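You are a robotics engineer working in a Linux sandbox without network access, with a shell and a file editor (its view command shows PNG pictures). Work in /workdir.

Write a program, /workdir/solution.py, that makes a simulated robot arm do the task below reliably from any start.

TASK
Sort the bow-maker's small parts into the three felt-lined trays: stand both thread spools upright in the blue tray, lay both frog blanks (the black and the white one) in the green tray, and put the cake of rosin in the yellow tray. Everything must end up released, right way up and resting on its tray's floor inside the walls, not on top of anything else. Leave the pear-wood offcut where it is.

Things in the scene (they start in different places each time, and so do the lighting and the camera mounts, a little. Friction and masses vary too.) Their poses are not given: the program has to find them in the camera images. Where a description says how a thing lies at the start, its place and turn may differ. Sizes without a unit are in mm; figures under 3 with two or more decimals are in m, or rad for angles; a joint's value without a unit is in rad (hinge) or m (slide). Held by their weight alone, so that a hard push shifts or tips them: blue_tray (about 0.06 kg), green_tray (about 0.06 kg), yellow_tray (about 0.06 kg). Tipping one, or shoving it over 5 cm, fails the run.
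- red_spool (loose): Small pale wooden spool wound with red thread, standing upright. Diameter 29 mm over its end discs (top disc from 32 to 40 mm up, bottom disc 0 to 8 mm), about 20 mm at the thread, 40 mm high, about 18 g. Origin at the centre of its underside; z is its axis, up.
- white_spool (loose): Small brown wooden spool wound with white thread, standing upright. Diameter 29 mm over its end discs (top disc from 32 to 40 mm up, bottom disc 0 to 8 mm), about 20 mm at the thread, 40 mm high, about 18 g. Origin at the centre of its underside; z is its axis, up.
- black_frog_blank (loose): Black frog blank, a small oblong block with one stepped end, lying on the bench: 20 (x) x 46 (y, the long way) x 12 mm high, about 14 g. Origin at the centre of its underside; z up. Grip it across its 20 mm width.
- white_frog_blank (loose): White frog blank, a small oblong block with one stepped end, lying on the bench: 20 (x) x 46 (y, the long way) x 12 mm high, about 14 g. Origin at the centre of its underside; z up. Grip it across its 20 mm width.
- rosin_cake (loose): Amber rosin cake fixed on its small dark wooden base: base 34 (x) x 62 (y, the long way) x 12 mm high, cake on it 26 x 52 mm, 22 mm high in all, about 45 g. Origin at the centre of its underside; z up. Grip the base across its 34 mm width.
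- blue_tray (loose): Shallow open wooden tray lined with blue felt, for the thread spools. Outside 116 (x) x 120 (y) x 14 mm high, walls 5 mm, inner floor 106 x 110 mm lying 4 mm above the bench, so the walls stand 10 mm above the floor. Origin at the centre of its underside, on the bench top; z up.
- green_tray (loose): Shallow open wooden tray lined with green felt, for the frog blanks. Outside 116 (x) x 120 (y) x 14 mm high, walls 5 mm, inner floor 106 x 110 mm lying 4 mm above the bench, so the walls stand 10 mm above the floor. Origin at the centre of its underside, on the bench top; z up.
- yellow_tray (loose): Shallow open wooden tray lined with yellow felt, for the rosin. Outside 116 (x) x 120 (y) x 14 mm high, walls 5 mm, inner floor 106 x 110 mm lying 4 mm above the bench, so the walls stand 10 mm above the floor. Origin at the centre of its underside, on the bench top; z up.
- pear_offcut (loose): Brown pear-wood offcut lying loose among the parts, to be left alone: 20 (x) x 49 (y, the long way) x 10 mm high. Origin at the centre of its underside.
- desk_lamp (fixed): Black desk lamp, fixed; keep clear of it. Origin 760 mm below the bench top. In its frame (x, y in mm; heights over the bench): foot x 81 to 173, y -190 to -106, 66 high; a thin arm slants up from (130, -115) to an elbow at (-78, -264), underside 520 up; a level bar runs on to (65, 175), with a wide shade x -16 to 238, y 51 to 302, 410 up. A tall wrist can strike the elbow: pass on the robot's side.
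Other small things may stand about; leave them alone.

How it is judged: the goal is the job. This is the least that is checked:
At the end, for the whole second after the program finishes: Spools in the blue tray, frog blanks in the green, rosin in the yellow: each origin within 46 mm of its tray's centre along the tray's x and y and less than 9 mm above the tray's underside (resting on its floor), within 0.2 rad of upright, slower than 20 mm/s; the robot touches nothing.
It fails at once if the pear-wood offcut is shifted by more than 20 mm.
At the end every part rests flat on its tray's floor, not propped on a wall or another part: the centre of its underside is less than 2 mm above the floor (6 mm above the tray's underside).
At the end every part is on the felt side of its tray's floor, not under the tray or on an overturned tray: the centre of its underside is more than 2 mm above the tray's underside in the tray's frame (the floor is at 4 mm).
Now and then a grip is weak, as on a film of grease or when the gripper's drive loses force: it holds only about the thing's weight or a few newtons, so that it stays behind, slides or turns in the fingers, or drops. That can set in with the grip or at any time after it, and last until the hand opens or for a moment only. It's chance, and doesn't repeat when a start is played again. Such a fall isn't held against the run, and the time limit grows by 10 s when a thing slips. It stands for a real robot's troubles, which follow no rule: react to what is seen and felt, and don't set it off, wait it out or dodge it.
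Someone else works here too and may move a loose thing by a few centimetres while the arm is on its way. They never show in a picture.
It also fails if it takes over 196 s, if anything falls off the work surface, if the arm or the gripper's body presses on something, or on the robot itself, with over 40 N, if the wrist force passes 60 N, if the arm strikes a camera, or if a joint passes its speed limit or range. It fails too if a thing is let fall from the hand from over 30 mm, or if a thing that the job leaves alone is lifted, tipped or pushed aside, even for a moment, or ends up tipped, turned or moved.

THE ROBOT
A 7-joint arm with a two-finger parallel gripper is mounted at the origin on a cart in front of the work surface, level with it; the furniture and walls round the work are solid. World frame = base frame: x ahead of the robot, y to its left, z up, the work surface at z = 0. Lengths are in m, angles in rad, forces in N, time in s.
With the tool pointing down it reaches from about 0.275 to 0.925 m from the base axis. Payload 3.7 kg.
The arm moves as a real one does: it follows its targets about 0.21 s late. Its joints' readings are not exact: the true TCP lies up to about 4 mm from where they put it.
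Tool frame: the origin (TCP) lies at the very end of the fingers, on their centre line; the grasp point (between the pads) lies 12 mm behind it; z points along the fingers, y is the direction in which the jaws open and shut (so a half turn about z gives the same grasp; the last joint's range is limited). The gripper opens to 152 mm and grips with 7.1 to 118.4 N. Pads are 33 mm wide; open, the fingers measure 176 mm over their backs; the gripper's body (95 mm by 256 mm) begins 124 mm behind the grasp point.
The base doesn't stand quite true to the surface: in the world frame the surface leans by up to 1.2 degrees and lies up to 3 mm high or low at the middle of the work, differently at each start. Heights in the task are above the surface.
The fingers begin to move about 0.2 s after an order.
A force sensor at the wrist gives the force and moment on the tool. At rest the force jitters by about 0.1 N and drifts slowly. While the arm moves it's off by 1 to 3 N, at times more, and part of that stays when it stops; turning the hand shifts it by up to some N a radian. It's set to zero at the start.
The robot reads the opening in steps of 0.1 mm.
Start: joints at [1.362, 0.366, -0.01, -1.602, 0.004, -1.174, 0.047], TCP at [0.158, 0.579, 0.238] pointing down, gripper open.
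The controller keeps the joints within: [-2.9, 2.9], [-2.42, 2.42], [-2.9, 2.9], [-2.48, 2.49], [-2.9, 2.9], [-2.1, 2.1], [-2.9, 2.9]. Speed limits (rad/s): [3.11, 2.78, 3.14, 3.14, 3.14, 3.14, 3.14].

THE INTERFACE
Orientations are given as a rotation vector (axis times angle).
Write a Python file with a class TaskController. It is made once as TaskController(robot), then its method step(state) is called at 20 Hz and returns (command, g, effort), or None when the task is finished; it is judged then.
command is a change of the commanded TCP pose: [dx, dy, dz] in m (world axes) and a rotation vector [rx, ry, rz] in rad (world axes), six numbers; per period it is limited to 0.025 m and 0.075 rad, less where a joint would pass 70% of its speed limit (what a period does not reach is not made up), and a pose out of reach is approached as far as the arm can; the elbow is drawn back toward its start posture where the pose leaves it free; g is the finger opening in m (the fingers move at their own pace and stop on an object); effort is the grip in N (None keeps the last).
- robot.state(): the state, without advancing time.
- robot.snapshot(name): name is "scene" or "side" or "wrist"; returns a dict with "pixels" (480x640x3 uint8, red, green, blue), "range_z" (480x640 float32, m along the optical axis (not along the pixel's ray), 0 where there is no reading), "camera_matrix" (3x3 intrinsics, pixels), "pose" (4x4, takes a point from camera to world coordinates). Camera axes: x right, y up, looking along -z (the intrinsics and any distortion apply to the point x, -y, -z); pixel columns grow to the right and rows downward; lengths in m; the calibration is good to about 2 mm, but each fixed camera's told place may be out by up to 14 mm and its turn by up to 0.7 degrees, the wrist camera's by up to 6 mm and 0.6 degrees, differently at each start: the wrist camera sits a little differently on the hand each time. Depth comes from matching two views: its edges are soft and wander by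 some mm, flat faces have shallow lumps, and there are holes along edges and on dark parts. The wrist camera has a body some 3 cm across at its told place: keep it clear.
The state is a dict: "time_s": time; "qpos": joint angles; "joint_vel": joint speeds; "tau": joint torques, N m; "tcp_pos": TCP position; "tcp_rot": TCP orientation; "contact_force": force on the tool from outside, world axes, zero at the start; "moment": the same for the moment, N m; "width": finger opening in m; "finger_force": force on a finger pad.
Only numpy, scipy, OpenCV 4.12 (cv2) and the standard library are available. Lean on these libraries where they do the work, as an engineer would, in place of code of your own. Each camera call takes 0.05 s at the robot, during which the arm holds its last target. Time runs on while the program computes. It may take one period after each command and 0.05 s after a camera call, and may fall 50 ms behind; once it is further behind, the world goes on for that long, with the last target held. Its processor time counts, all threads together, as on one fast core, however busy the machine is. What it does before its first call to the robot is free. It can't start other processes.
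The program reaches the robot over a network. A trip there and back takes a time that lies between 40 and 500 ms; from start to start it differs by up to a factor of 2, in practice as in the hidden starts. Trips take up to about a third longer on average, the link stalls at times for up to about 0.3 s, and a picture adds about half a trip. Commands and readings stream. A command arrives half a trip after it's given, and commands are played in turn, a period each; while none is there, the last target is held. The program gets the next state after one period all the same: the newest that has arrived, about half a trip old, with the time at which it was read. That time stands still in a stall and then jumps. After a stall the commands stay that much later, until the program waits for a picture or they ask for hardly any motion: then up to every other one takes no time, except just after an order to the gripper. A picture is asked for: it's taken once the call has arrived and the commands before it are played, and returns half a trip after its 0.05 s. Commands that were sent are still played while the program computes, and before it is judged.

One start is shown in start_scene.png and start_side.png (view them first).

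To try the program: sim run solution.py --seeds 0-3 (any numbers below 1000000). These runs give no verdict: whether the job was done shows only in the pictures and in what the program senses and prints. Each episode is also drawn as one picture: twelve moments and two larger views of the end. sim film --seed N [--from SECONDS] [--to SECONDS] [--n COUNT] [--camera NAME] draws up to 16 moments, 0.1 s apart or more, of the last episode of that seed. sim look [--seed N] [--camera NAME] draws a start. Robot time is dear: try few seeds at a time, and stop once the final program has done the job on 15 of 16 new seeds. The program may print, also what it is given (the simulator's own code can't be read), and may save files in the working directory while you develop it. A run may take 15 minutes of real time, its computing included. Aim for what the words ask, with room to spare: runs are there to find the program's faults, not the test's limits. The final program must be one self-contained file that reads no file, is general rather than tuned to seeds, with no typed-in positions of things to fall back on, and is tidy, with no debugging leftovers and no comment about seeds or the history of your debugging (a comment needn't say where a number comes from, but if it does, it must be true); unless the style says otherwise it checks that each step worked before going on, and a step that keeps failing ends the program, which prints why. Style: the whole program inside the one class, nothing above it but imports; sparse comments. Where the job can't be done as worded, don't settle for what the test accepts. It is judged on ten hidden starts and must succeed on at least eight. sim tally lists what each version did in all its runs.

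View /workdir/start_scene.png

View /workdir/start_side.png

```bash
cd /workdir; ls -la; sim --help; sim run --help; sim look --help; nproc; python3 -V
```

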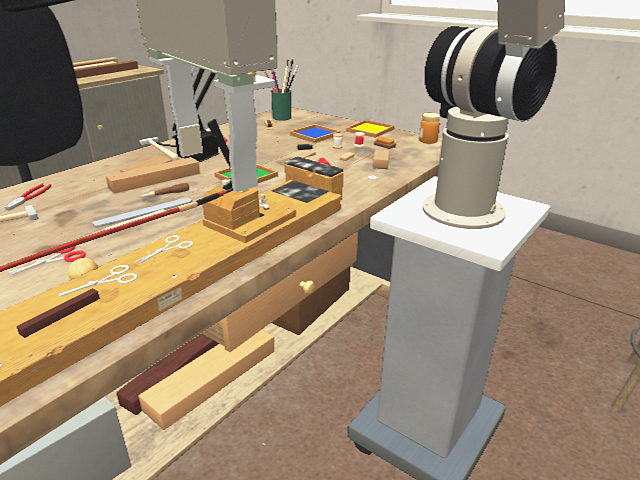

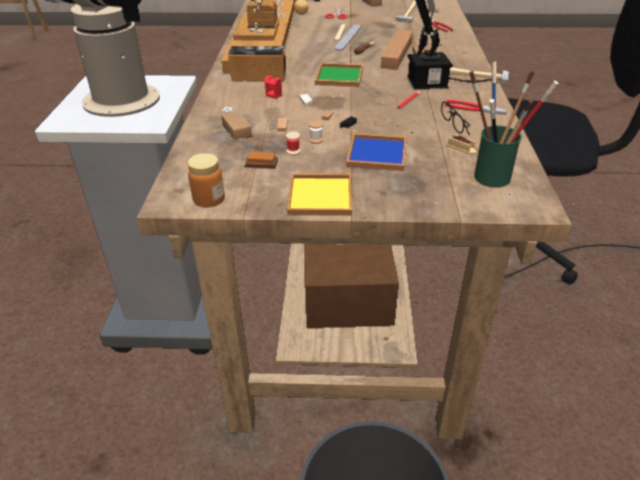

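```text
total 860
drwxr-xr-x  3 agent agent   4096 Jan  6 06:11 .
drwxr-xr-x 23 root  root    4096 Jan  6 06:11 ..
drwxr-xr-x  2 agent agent   4096 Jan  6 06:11 pics
-rw-r--r--  1 agent agent 501497 Jan  1  1970 start_scene.png
-rw-r--r--  1 agent agent 362079 Jan  1  1970 start_side.png
usage: sim [-h] {run,look,film,tally} ...

positional arguments:
  {run,look,film,tally}

options:
  -h, --help            show this help message and exit
usage: sim run [-h] [--seeds SEEDS] [--film] program

positional arguments:
  program

options:
  -h, --help     show this help message and exit
  --seeds SEEDS
  --film
usage: sim look [-h] [--seed SEED] [--camera CAMERA]

options:
  -h, --help       show this help message and exit
  --seed SEED
  --camera CAMERA
4
Python 3.13.15
```

```bash
cd /workdir; for s in 1 2 3; do sim look --seed $s --camera side; done; sim look --seed 1 --camera scene;  sim look --seed 1 --camera wrist; ls pics; sim film --help
```

```text
picture: /workdir/pics/look_1.png
picture: /workdir/pics/look_2.png
picture: /workdir/pics/look_3.png
picture: /workdir/pics/look_4.png
picture: /workdir/pics/look_5.png
look_1.png
look_2.png
look_3.png
look_4.png
look_5.png
usage: sim film [-h] [--seed SEED] [--from START] [--to STOP] [--n N]
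                [--camera CAMERA]

options:
  -h, --help       show this help message and exit
  --seed SEED
  --from START
  --to STOP
  --n N
  --camera CAMERA
```

```bash
cd /workdir; python3 -c "
import cv2,numpy as np
I=[cv2.imread(f'pics/look_{i}.png') for i in range(1,6)]
print([i.shape for i in I])
I=[cv2.resize(i,(640,480)) for i in I]
cv2.imwrite('m.png',np.vstack([np.hstack(I[:3]),np.hstack(I[3:]+[I[0]*0])]))"
```

View /workdir/m.png

```text
[(480, 640, 3), (480, 640, 3), (480, 640, 3), (480, 640, 3), (480, 640, 3)]
```

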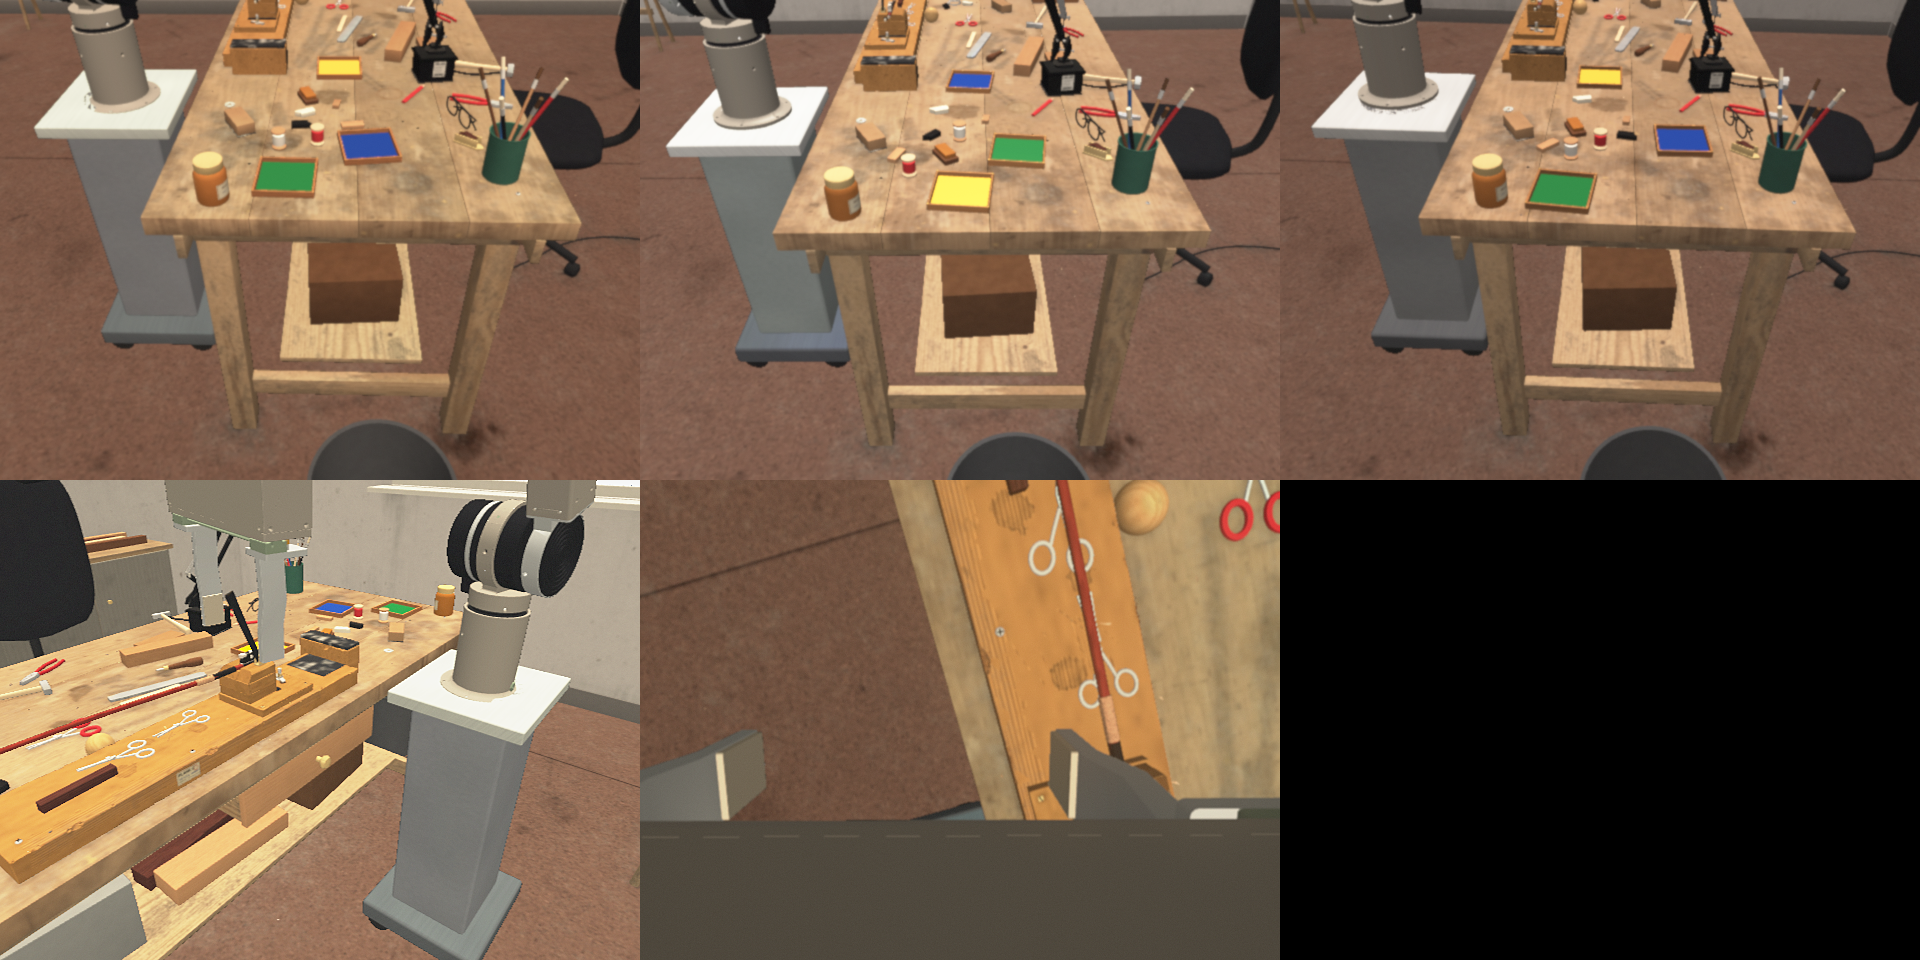

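```bash
cd /workdir; mkdir -p d; cat > p0.py <<'E'
import numpy as np, pickle
class TaskController:
    def __init__(s, robot):
        s.r=robot
    def step(s, st):
        print(st)
        out={'st':st}
        for c in ('scene','side','wrist'):
            out[c]=s.r.snapshot(c); print(c,s.r.state()['time_s'],out[c]['camera_matrix'],out[c]['pose'],out[c].keys())
        pickle.dump(out,open('d/start.pkl','wb'))
        return None
E
sim run p0.py --seeds 0; ls d pics
```

```text
seed 0: ran (2.04 s)
  peaks (forces smoothed over 0.04 s; joint_speed as a share of its limit): {'wrist_N': 0.04, 'joint_speed': 0.0}
  printed:
    {'time_s': 0.0, 'qpos': array([ 1.36179977,  0.36686088, -0.00999907, -1.60257167,  0.00403285,
           -1.17369105,  0.04680256]), 'joint_vel': array([-2.67053795e-03, -1.07953106e-03, -2.09296096e-03, -7.31161055e-05,
            1.41997046e-03,  4.17595179e-03,  5.26112508e-04]), 'tau': array([-5.81314031e-02, -6.69689460e+01, -2.50085372e+00,  2.85337245e+01,
           -1.16307203e+00, -7.78769164e-02,  1.24416570e-02]), 'tcp_pos': array([0.15796711, 0.57831473, 0.23775935]), 'tcp_rot': array([ 2.49637571e+00,  1.90583997e+00, -1.94871716e-03]), 'contact_force': array([0., 0., 0.]), 'moment': array([-0.00205809, -0.00133125, -0.0030957 ]), 'finger_force': 0.0, 'width': 0.15244}
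    scene 0.1833 [[502.88041584   0.         316.97622423]
     [  0.         502.88041584 253.6285033 ]
     [  0.           0.           1.        ]] [[-0.8087633   0.28899247 -0.51223556 -0.35928671]
     [-0.58743268 -0.43945794  0.67955836  1.00656776]
     [-0.02871873  0.85050577  0.52518108  0.49515801]
     [ 0.          0.          0.          1.        ]] dict_keys(['pixels', 'range_z', 'camera_matrix', 'pose'])
    side 0.4333 [[561.76972193   0.         322.68944625]
     [  0.         561.76972193 235.3124089 ]
     [  0.           0.           1.        ]] [[ 0.99965252  0.01401075  0.02232797  0.5173214 ]
     [ 0.00925221  0.60665726 -0.79490966 -1.26552985]
     [-0.02468271  0.79484003  0.60631683  0.564804  ]
     [ 0.          0.          0.          1.        ]] dict_keys(['pixels', 'range_z', 'camera_matrix', 'pose'])
    wrist 0.675 [[467.28854201   0.         311.62988128]
     [  0.         467.28854201 235.23265481]
     [  0.           0.           1.        ]] [[ 9.64663552e-01  2.58981620e-01  4.85051843e-02  1.95062985e-01]
     [-2.63483852e-01  9.47683302e-01  1.80201608e-01  6.37610531e-01]
     [ 7.01351091e-04 -1.86614256e-01  9.82433014e-01  4.79776713e-01]
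     [ 0.00000000e+00  0.00000000e+00  0.00000000e+00  1.00000000e+00]] dict_keys(['pixels', 'range_z', 'camera_matrix', 'pose'])
1 run
d:
start.pkl

pics:
look_1.png
look_2.png
look_3.png
look_4.png
look_5.png
```

```bash
cd /workdir; cat > u.py <<'E'
import numpy as np, cv2, pickle
from scipy.spatial.transform import Rotation as R
def cloud(s):
    K=s['camera_matrix'];z=s['range_z'];v,u=np.mgrid[:480,:640]
    P=np.stack([(u-K[0,2])/K[0,0]*z,-(v-K[1,2])/K[1,1]*z,-z],-1)
    return P@s['pose'][:3,:3].T+s['pose'][:3,3], z>0
def cm(h,lo,hi,ok):
    im=cv2.applyColorMap((np.clip((h-lo)/(hi-lo),0,1)*255).astype(np.uint8),cv2.COLORMAP_TURBO); im[~ok]=0; return im
E
python3 -c "
from u import *
np.set_printoptions(precision=4,suppress=True)
d=pickle.load(open('d/start.pkl','rb'))
st=d['st'];T=np.eye(4);T[:3,:3]=R.from_rotvec(st['tcp_rot']).as_matrix();T[:3,3]=st['tcp_pos']
print(T);print(np.linalg.inv(T)@d['wrist']['pose'])
rows=[]
for c in ('scene','side','wrist'):
    P,ok=cloud(d[c]);rows.append(np.vstack([d[c]['pixels'][...,::-1],cm(P[...,2],-.02,.08,ok)]))
cv2.imwrite('m.png',np.hstack(rows))
s=d['side'];xs=np.arange(0.1,1.1,.001);ys=np.arange(.7,-.7,-.001);X,Y=np.meshgrid(xs,ys)
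Q=(np.stack([X,Y,0*X],-1)-s['pose'][:3,3])@s['pose'][:3,:3];K=s['camera_matrix']
im=cv2.remap(s['pixels'][...,::-1],(K[0,2]+K[0,0]*Q[...,0]/-Q[...,2]).astype('f'),(K[1,2]-K[0,0]*Q[...,1]/-Q[...,2]).astype('f'),1)
for i in range(0,1000,100): cv2.line(im,(i,0),(i,1400),(0,0,0));cv2.putText(im,'%.1f'%xs[i],(i,20),0,.6,(255,255,255),2)
for i in range(0,1400,100): cv2.line(im,(0,i),(1000,i),(0,0,0));cv2.putText(im,'%.1f'%ys[i],(0,i),0,.6,(255,255,255),2)
cv2.imwrite('m2.png',im)
"
```

View /workdir/m.png

View /workdir/m2.png

```text
[[ 0.2635  0.9646 -0.0005  0.158 ]
 [ 0.9646 -0.2635 -0.0014  0.5783]
 [-0.0015 -0.0001 -1.      0.2378]
 [ 0.      0.      0.      1.    ]]
[[ 0.0001  0.9827  0.1851  0.0666]
 [ 1.      0.0001 -0.0008  0.0201]
 [-0.0008  0.1851 -0.9827 -0.2421]
 [ 0.      0.      0.      1.    ]]
```

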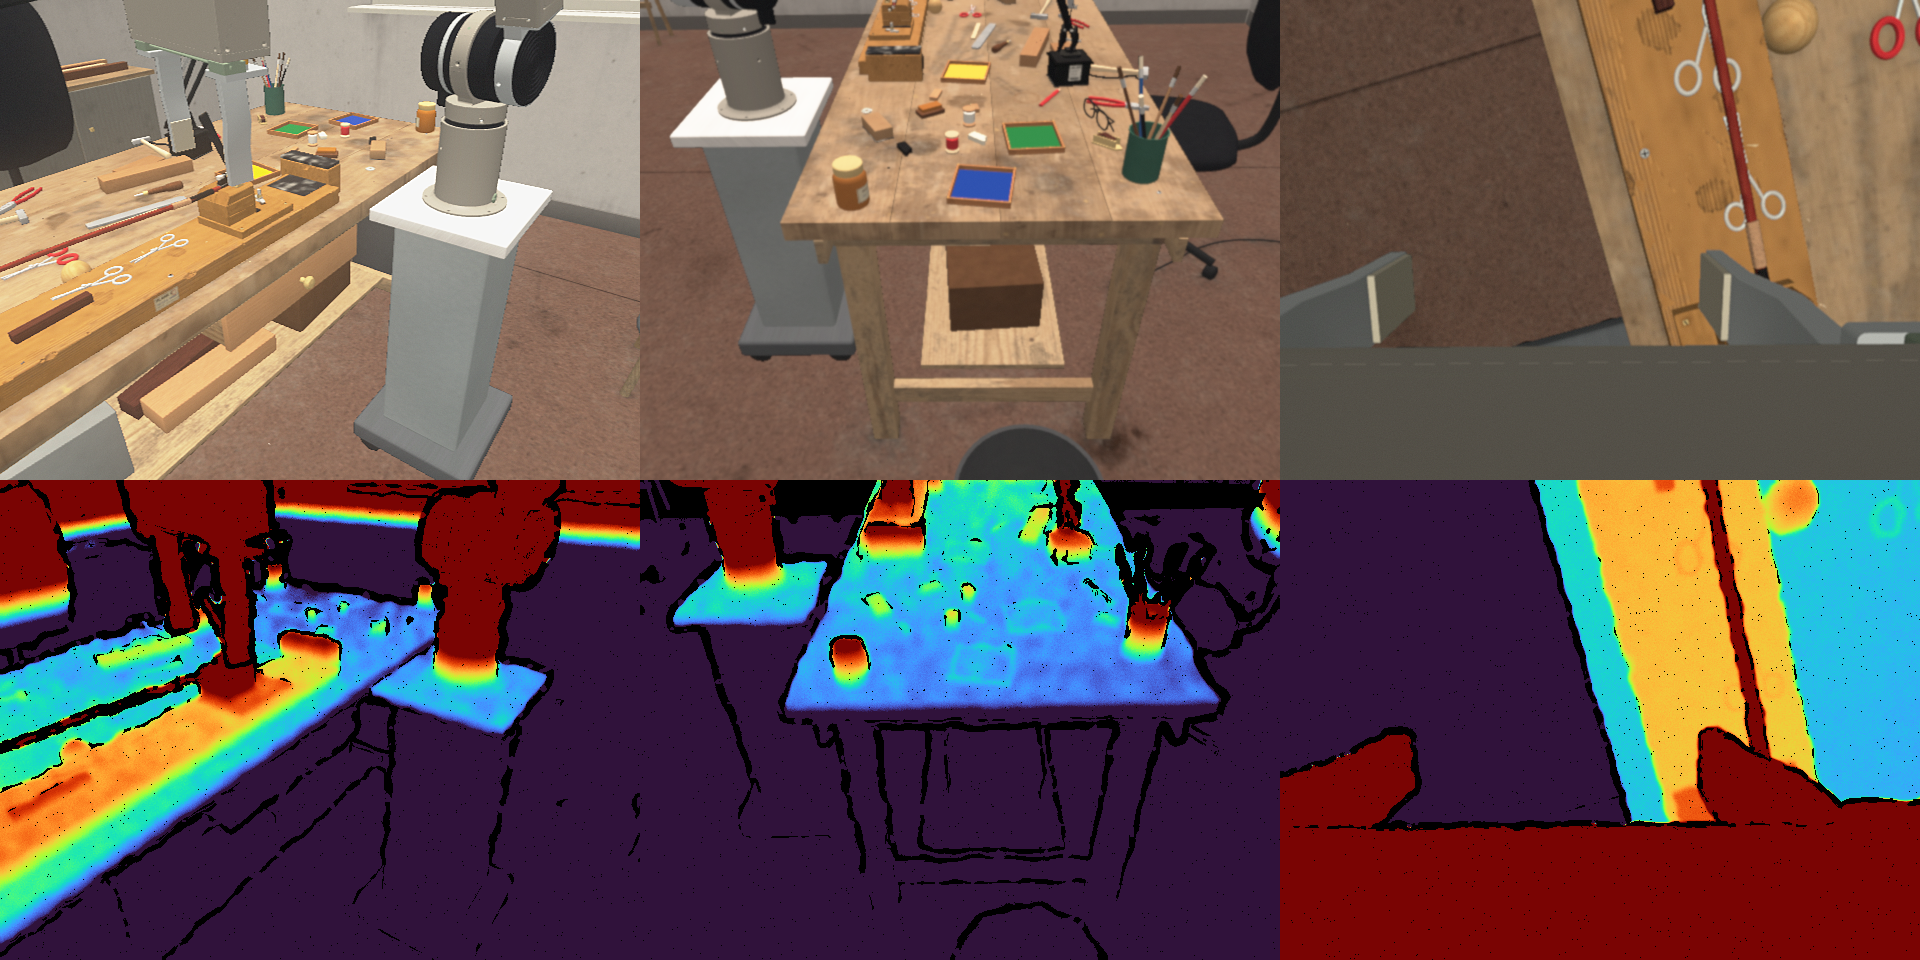

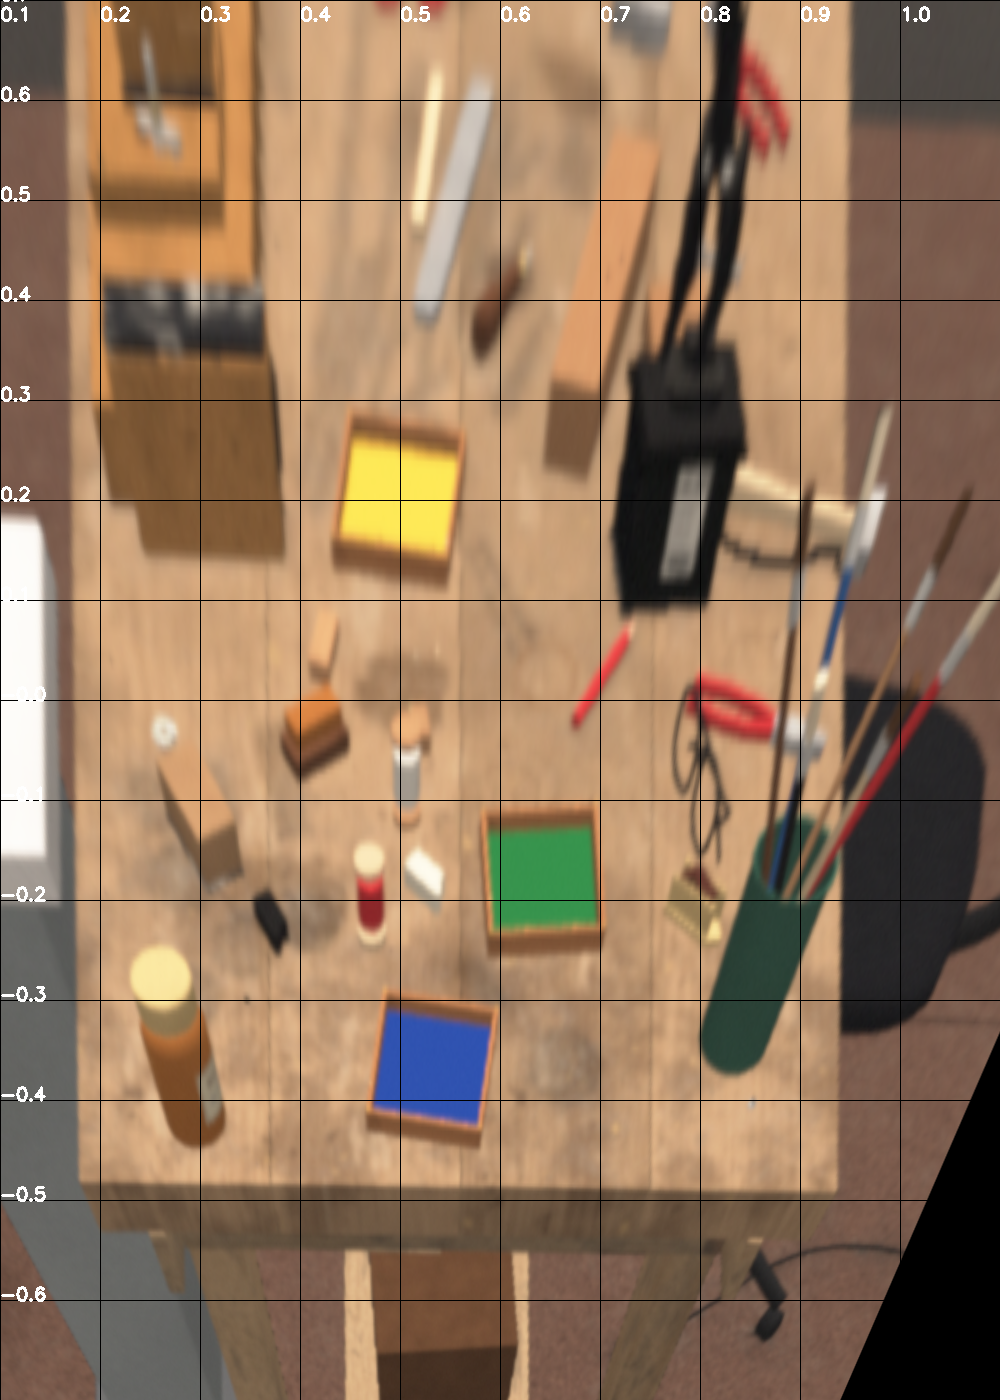

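```bash
cd /workdir; sim film --seed 0 --n 1; sim look --seed 0; sim look --seed 0 --camera foo; python3 -c "
from u import *
import matplotlib" ; python3 -c "
from u import *
d=pickle.load(open('d/start.pkl','rb'))
for c in ('scene','side'):
    P,ok=cloud(d[c]);m=ok&(P[...,0]>.45)&(P[...,0]<1)&(P[...,1]>-.15)&(P[...,1]<.7)&(P[...,2]>.04)
    Q=P[m]
    for z in np.arange(.04,.5,.02):
        q=Q[(Q[:,2]>z)&(Q[:,2]<z+.02)&(Q[:,1]<.3)]
        if len(q):print(c,round(z,2),len(q),np.percentile(q[:,:2],[5,50,95],axis=0).round(3).tolist())
cv2.imwrite('m.png',np.hstack([cv2.resize(d['scene']['pixels'][:200,100:320,::-1],None,fx=4,fy=4,interpolation=2),cv2.resize(d['side']['pixels'][:200,320:540,::-1],None,fx=4,fy=4,interpolation=2)]))
"
```

View /workdir/m.png

```text
picture: /workdir/pics/part_0_0.png
picture: /workdir/pics/look_6.png
scene 0.04 76 [[0.477, 0.053], [0.694, 0.112], [0.772, 0.271]]
scene 0.06 40 [[0.5, 0.045], [0.698, 0.109], [0.737, 0.24]]
scene 0.08 14 [[0.464, 0.081], [0.61, 0.2], [0.758, 0.279]]
scene 0.1 9 [[0.527, -0.043], [0.601, 0.121], [0.729, 0.283]]
scene 0.12 5 [[0.533, -0.133], [0.576, 0.141], [0.894, 0.249]]
scene 0.14 12 [[0.591, -0.112], [0.716, 0.098], [0.98, 0.169]]
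scene 0.16 13 [[0.559, -0.124], [0.706, -0.049], [0.943, 0.162]]
scene 0.18 7 [[0.743, -0.079], [0.843, -0.01], [0.875, 0.081]]
scene 0.2 13 [[0.604, -0.019], [0.736, 0.071], [0.805, 0.131]]
scene 0.22 10 [[0.579, 0.017], [0.677, 0.104], [0.743, 0.193]]
scene 0.24 27 [[0.586, 0.078], [0.697, 0.117], [0.756, 0.153]]
scene 0.26 11 [[0.49, 0.124], [0.527, 0.221], [0.801, 0.279]]
scene 0.28 4 [[0.461, 0.066], [0.492, 0.229], [0.726, 0.272]]
side 0.04 390 [[0.508, -0.119], [0.753, 0.084], [0.809, 0.174]]
side 0.06 458 [[0.719, 0.078], [0.749, 0.101], [0.79, 0.168]]
side 0.08 72 [[0.746, 0.1], [0.757, 0.148], [0.779, 0.199]]
side 0.1 65 [[0.741, 0.132], [0.764, 0.156], [0.771, 0.189]]
side 0.12 67 [[0.741, 0.131], [0.751, 0.146], [0.765, 0.187]]
side 0.14 35 [[0.739, 0.132], [0.743, 0.145], [0.754, 0.214]]
side 0.16 71 [[0.732, 0.126], [0.746, 0.167], [0.757, 0.218]]
side 0.18 35 [[0.724, 0.116], [0.73, 0.124], [0.742, 0.176]]
side 0.2 2 [[0.724, 0.105], [0.725, 0.108], [0.725, 0.11]]
refused: cameras: scene, side, wrist
Traceback (most recent call last):
  File "<string>", line 3, in <module>
    import matplotlib
ModuleNotFoundError: No module named 'matplotlib'
```

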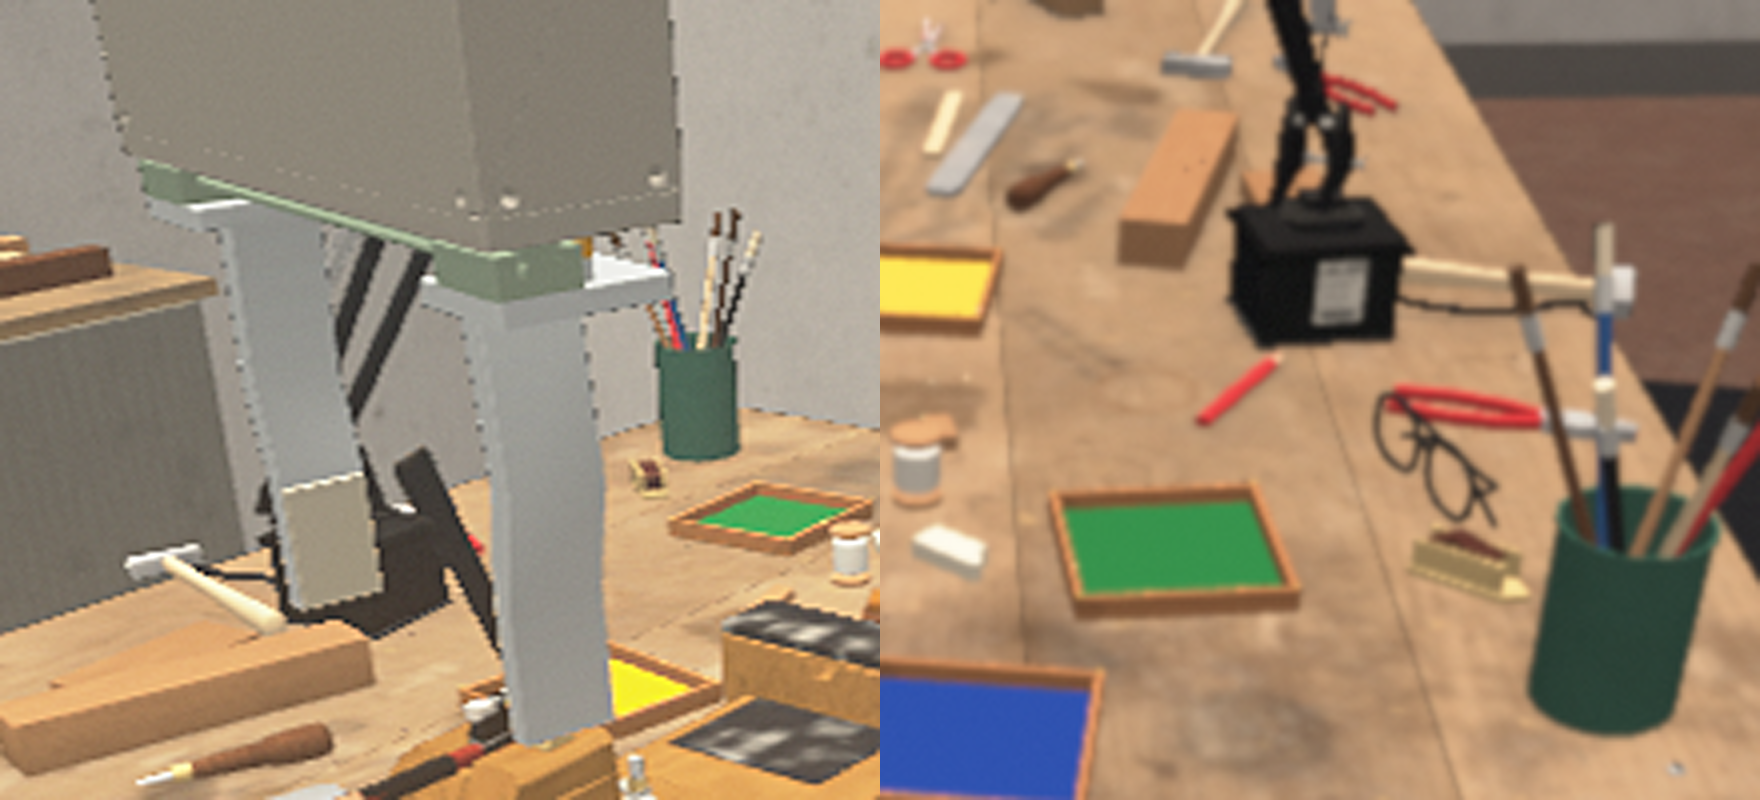

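View /workdir/pics/part_0_0.png

View /workdir/pics/look_6.png

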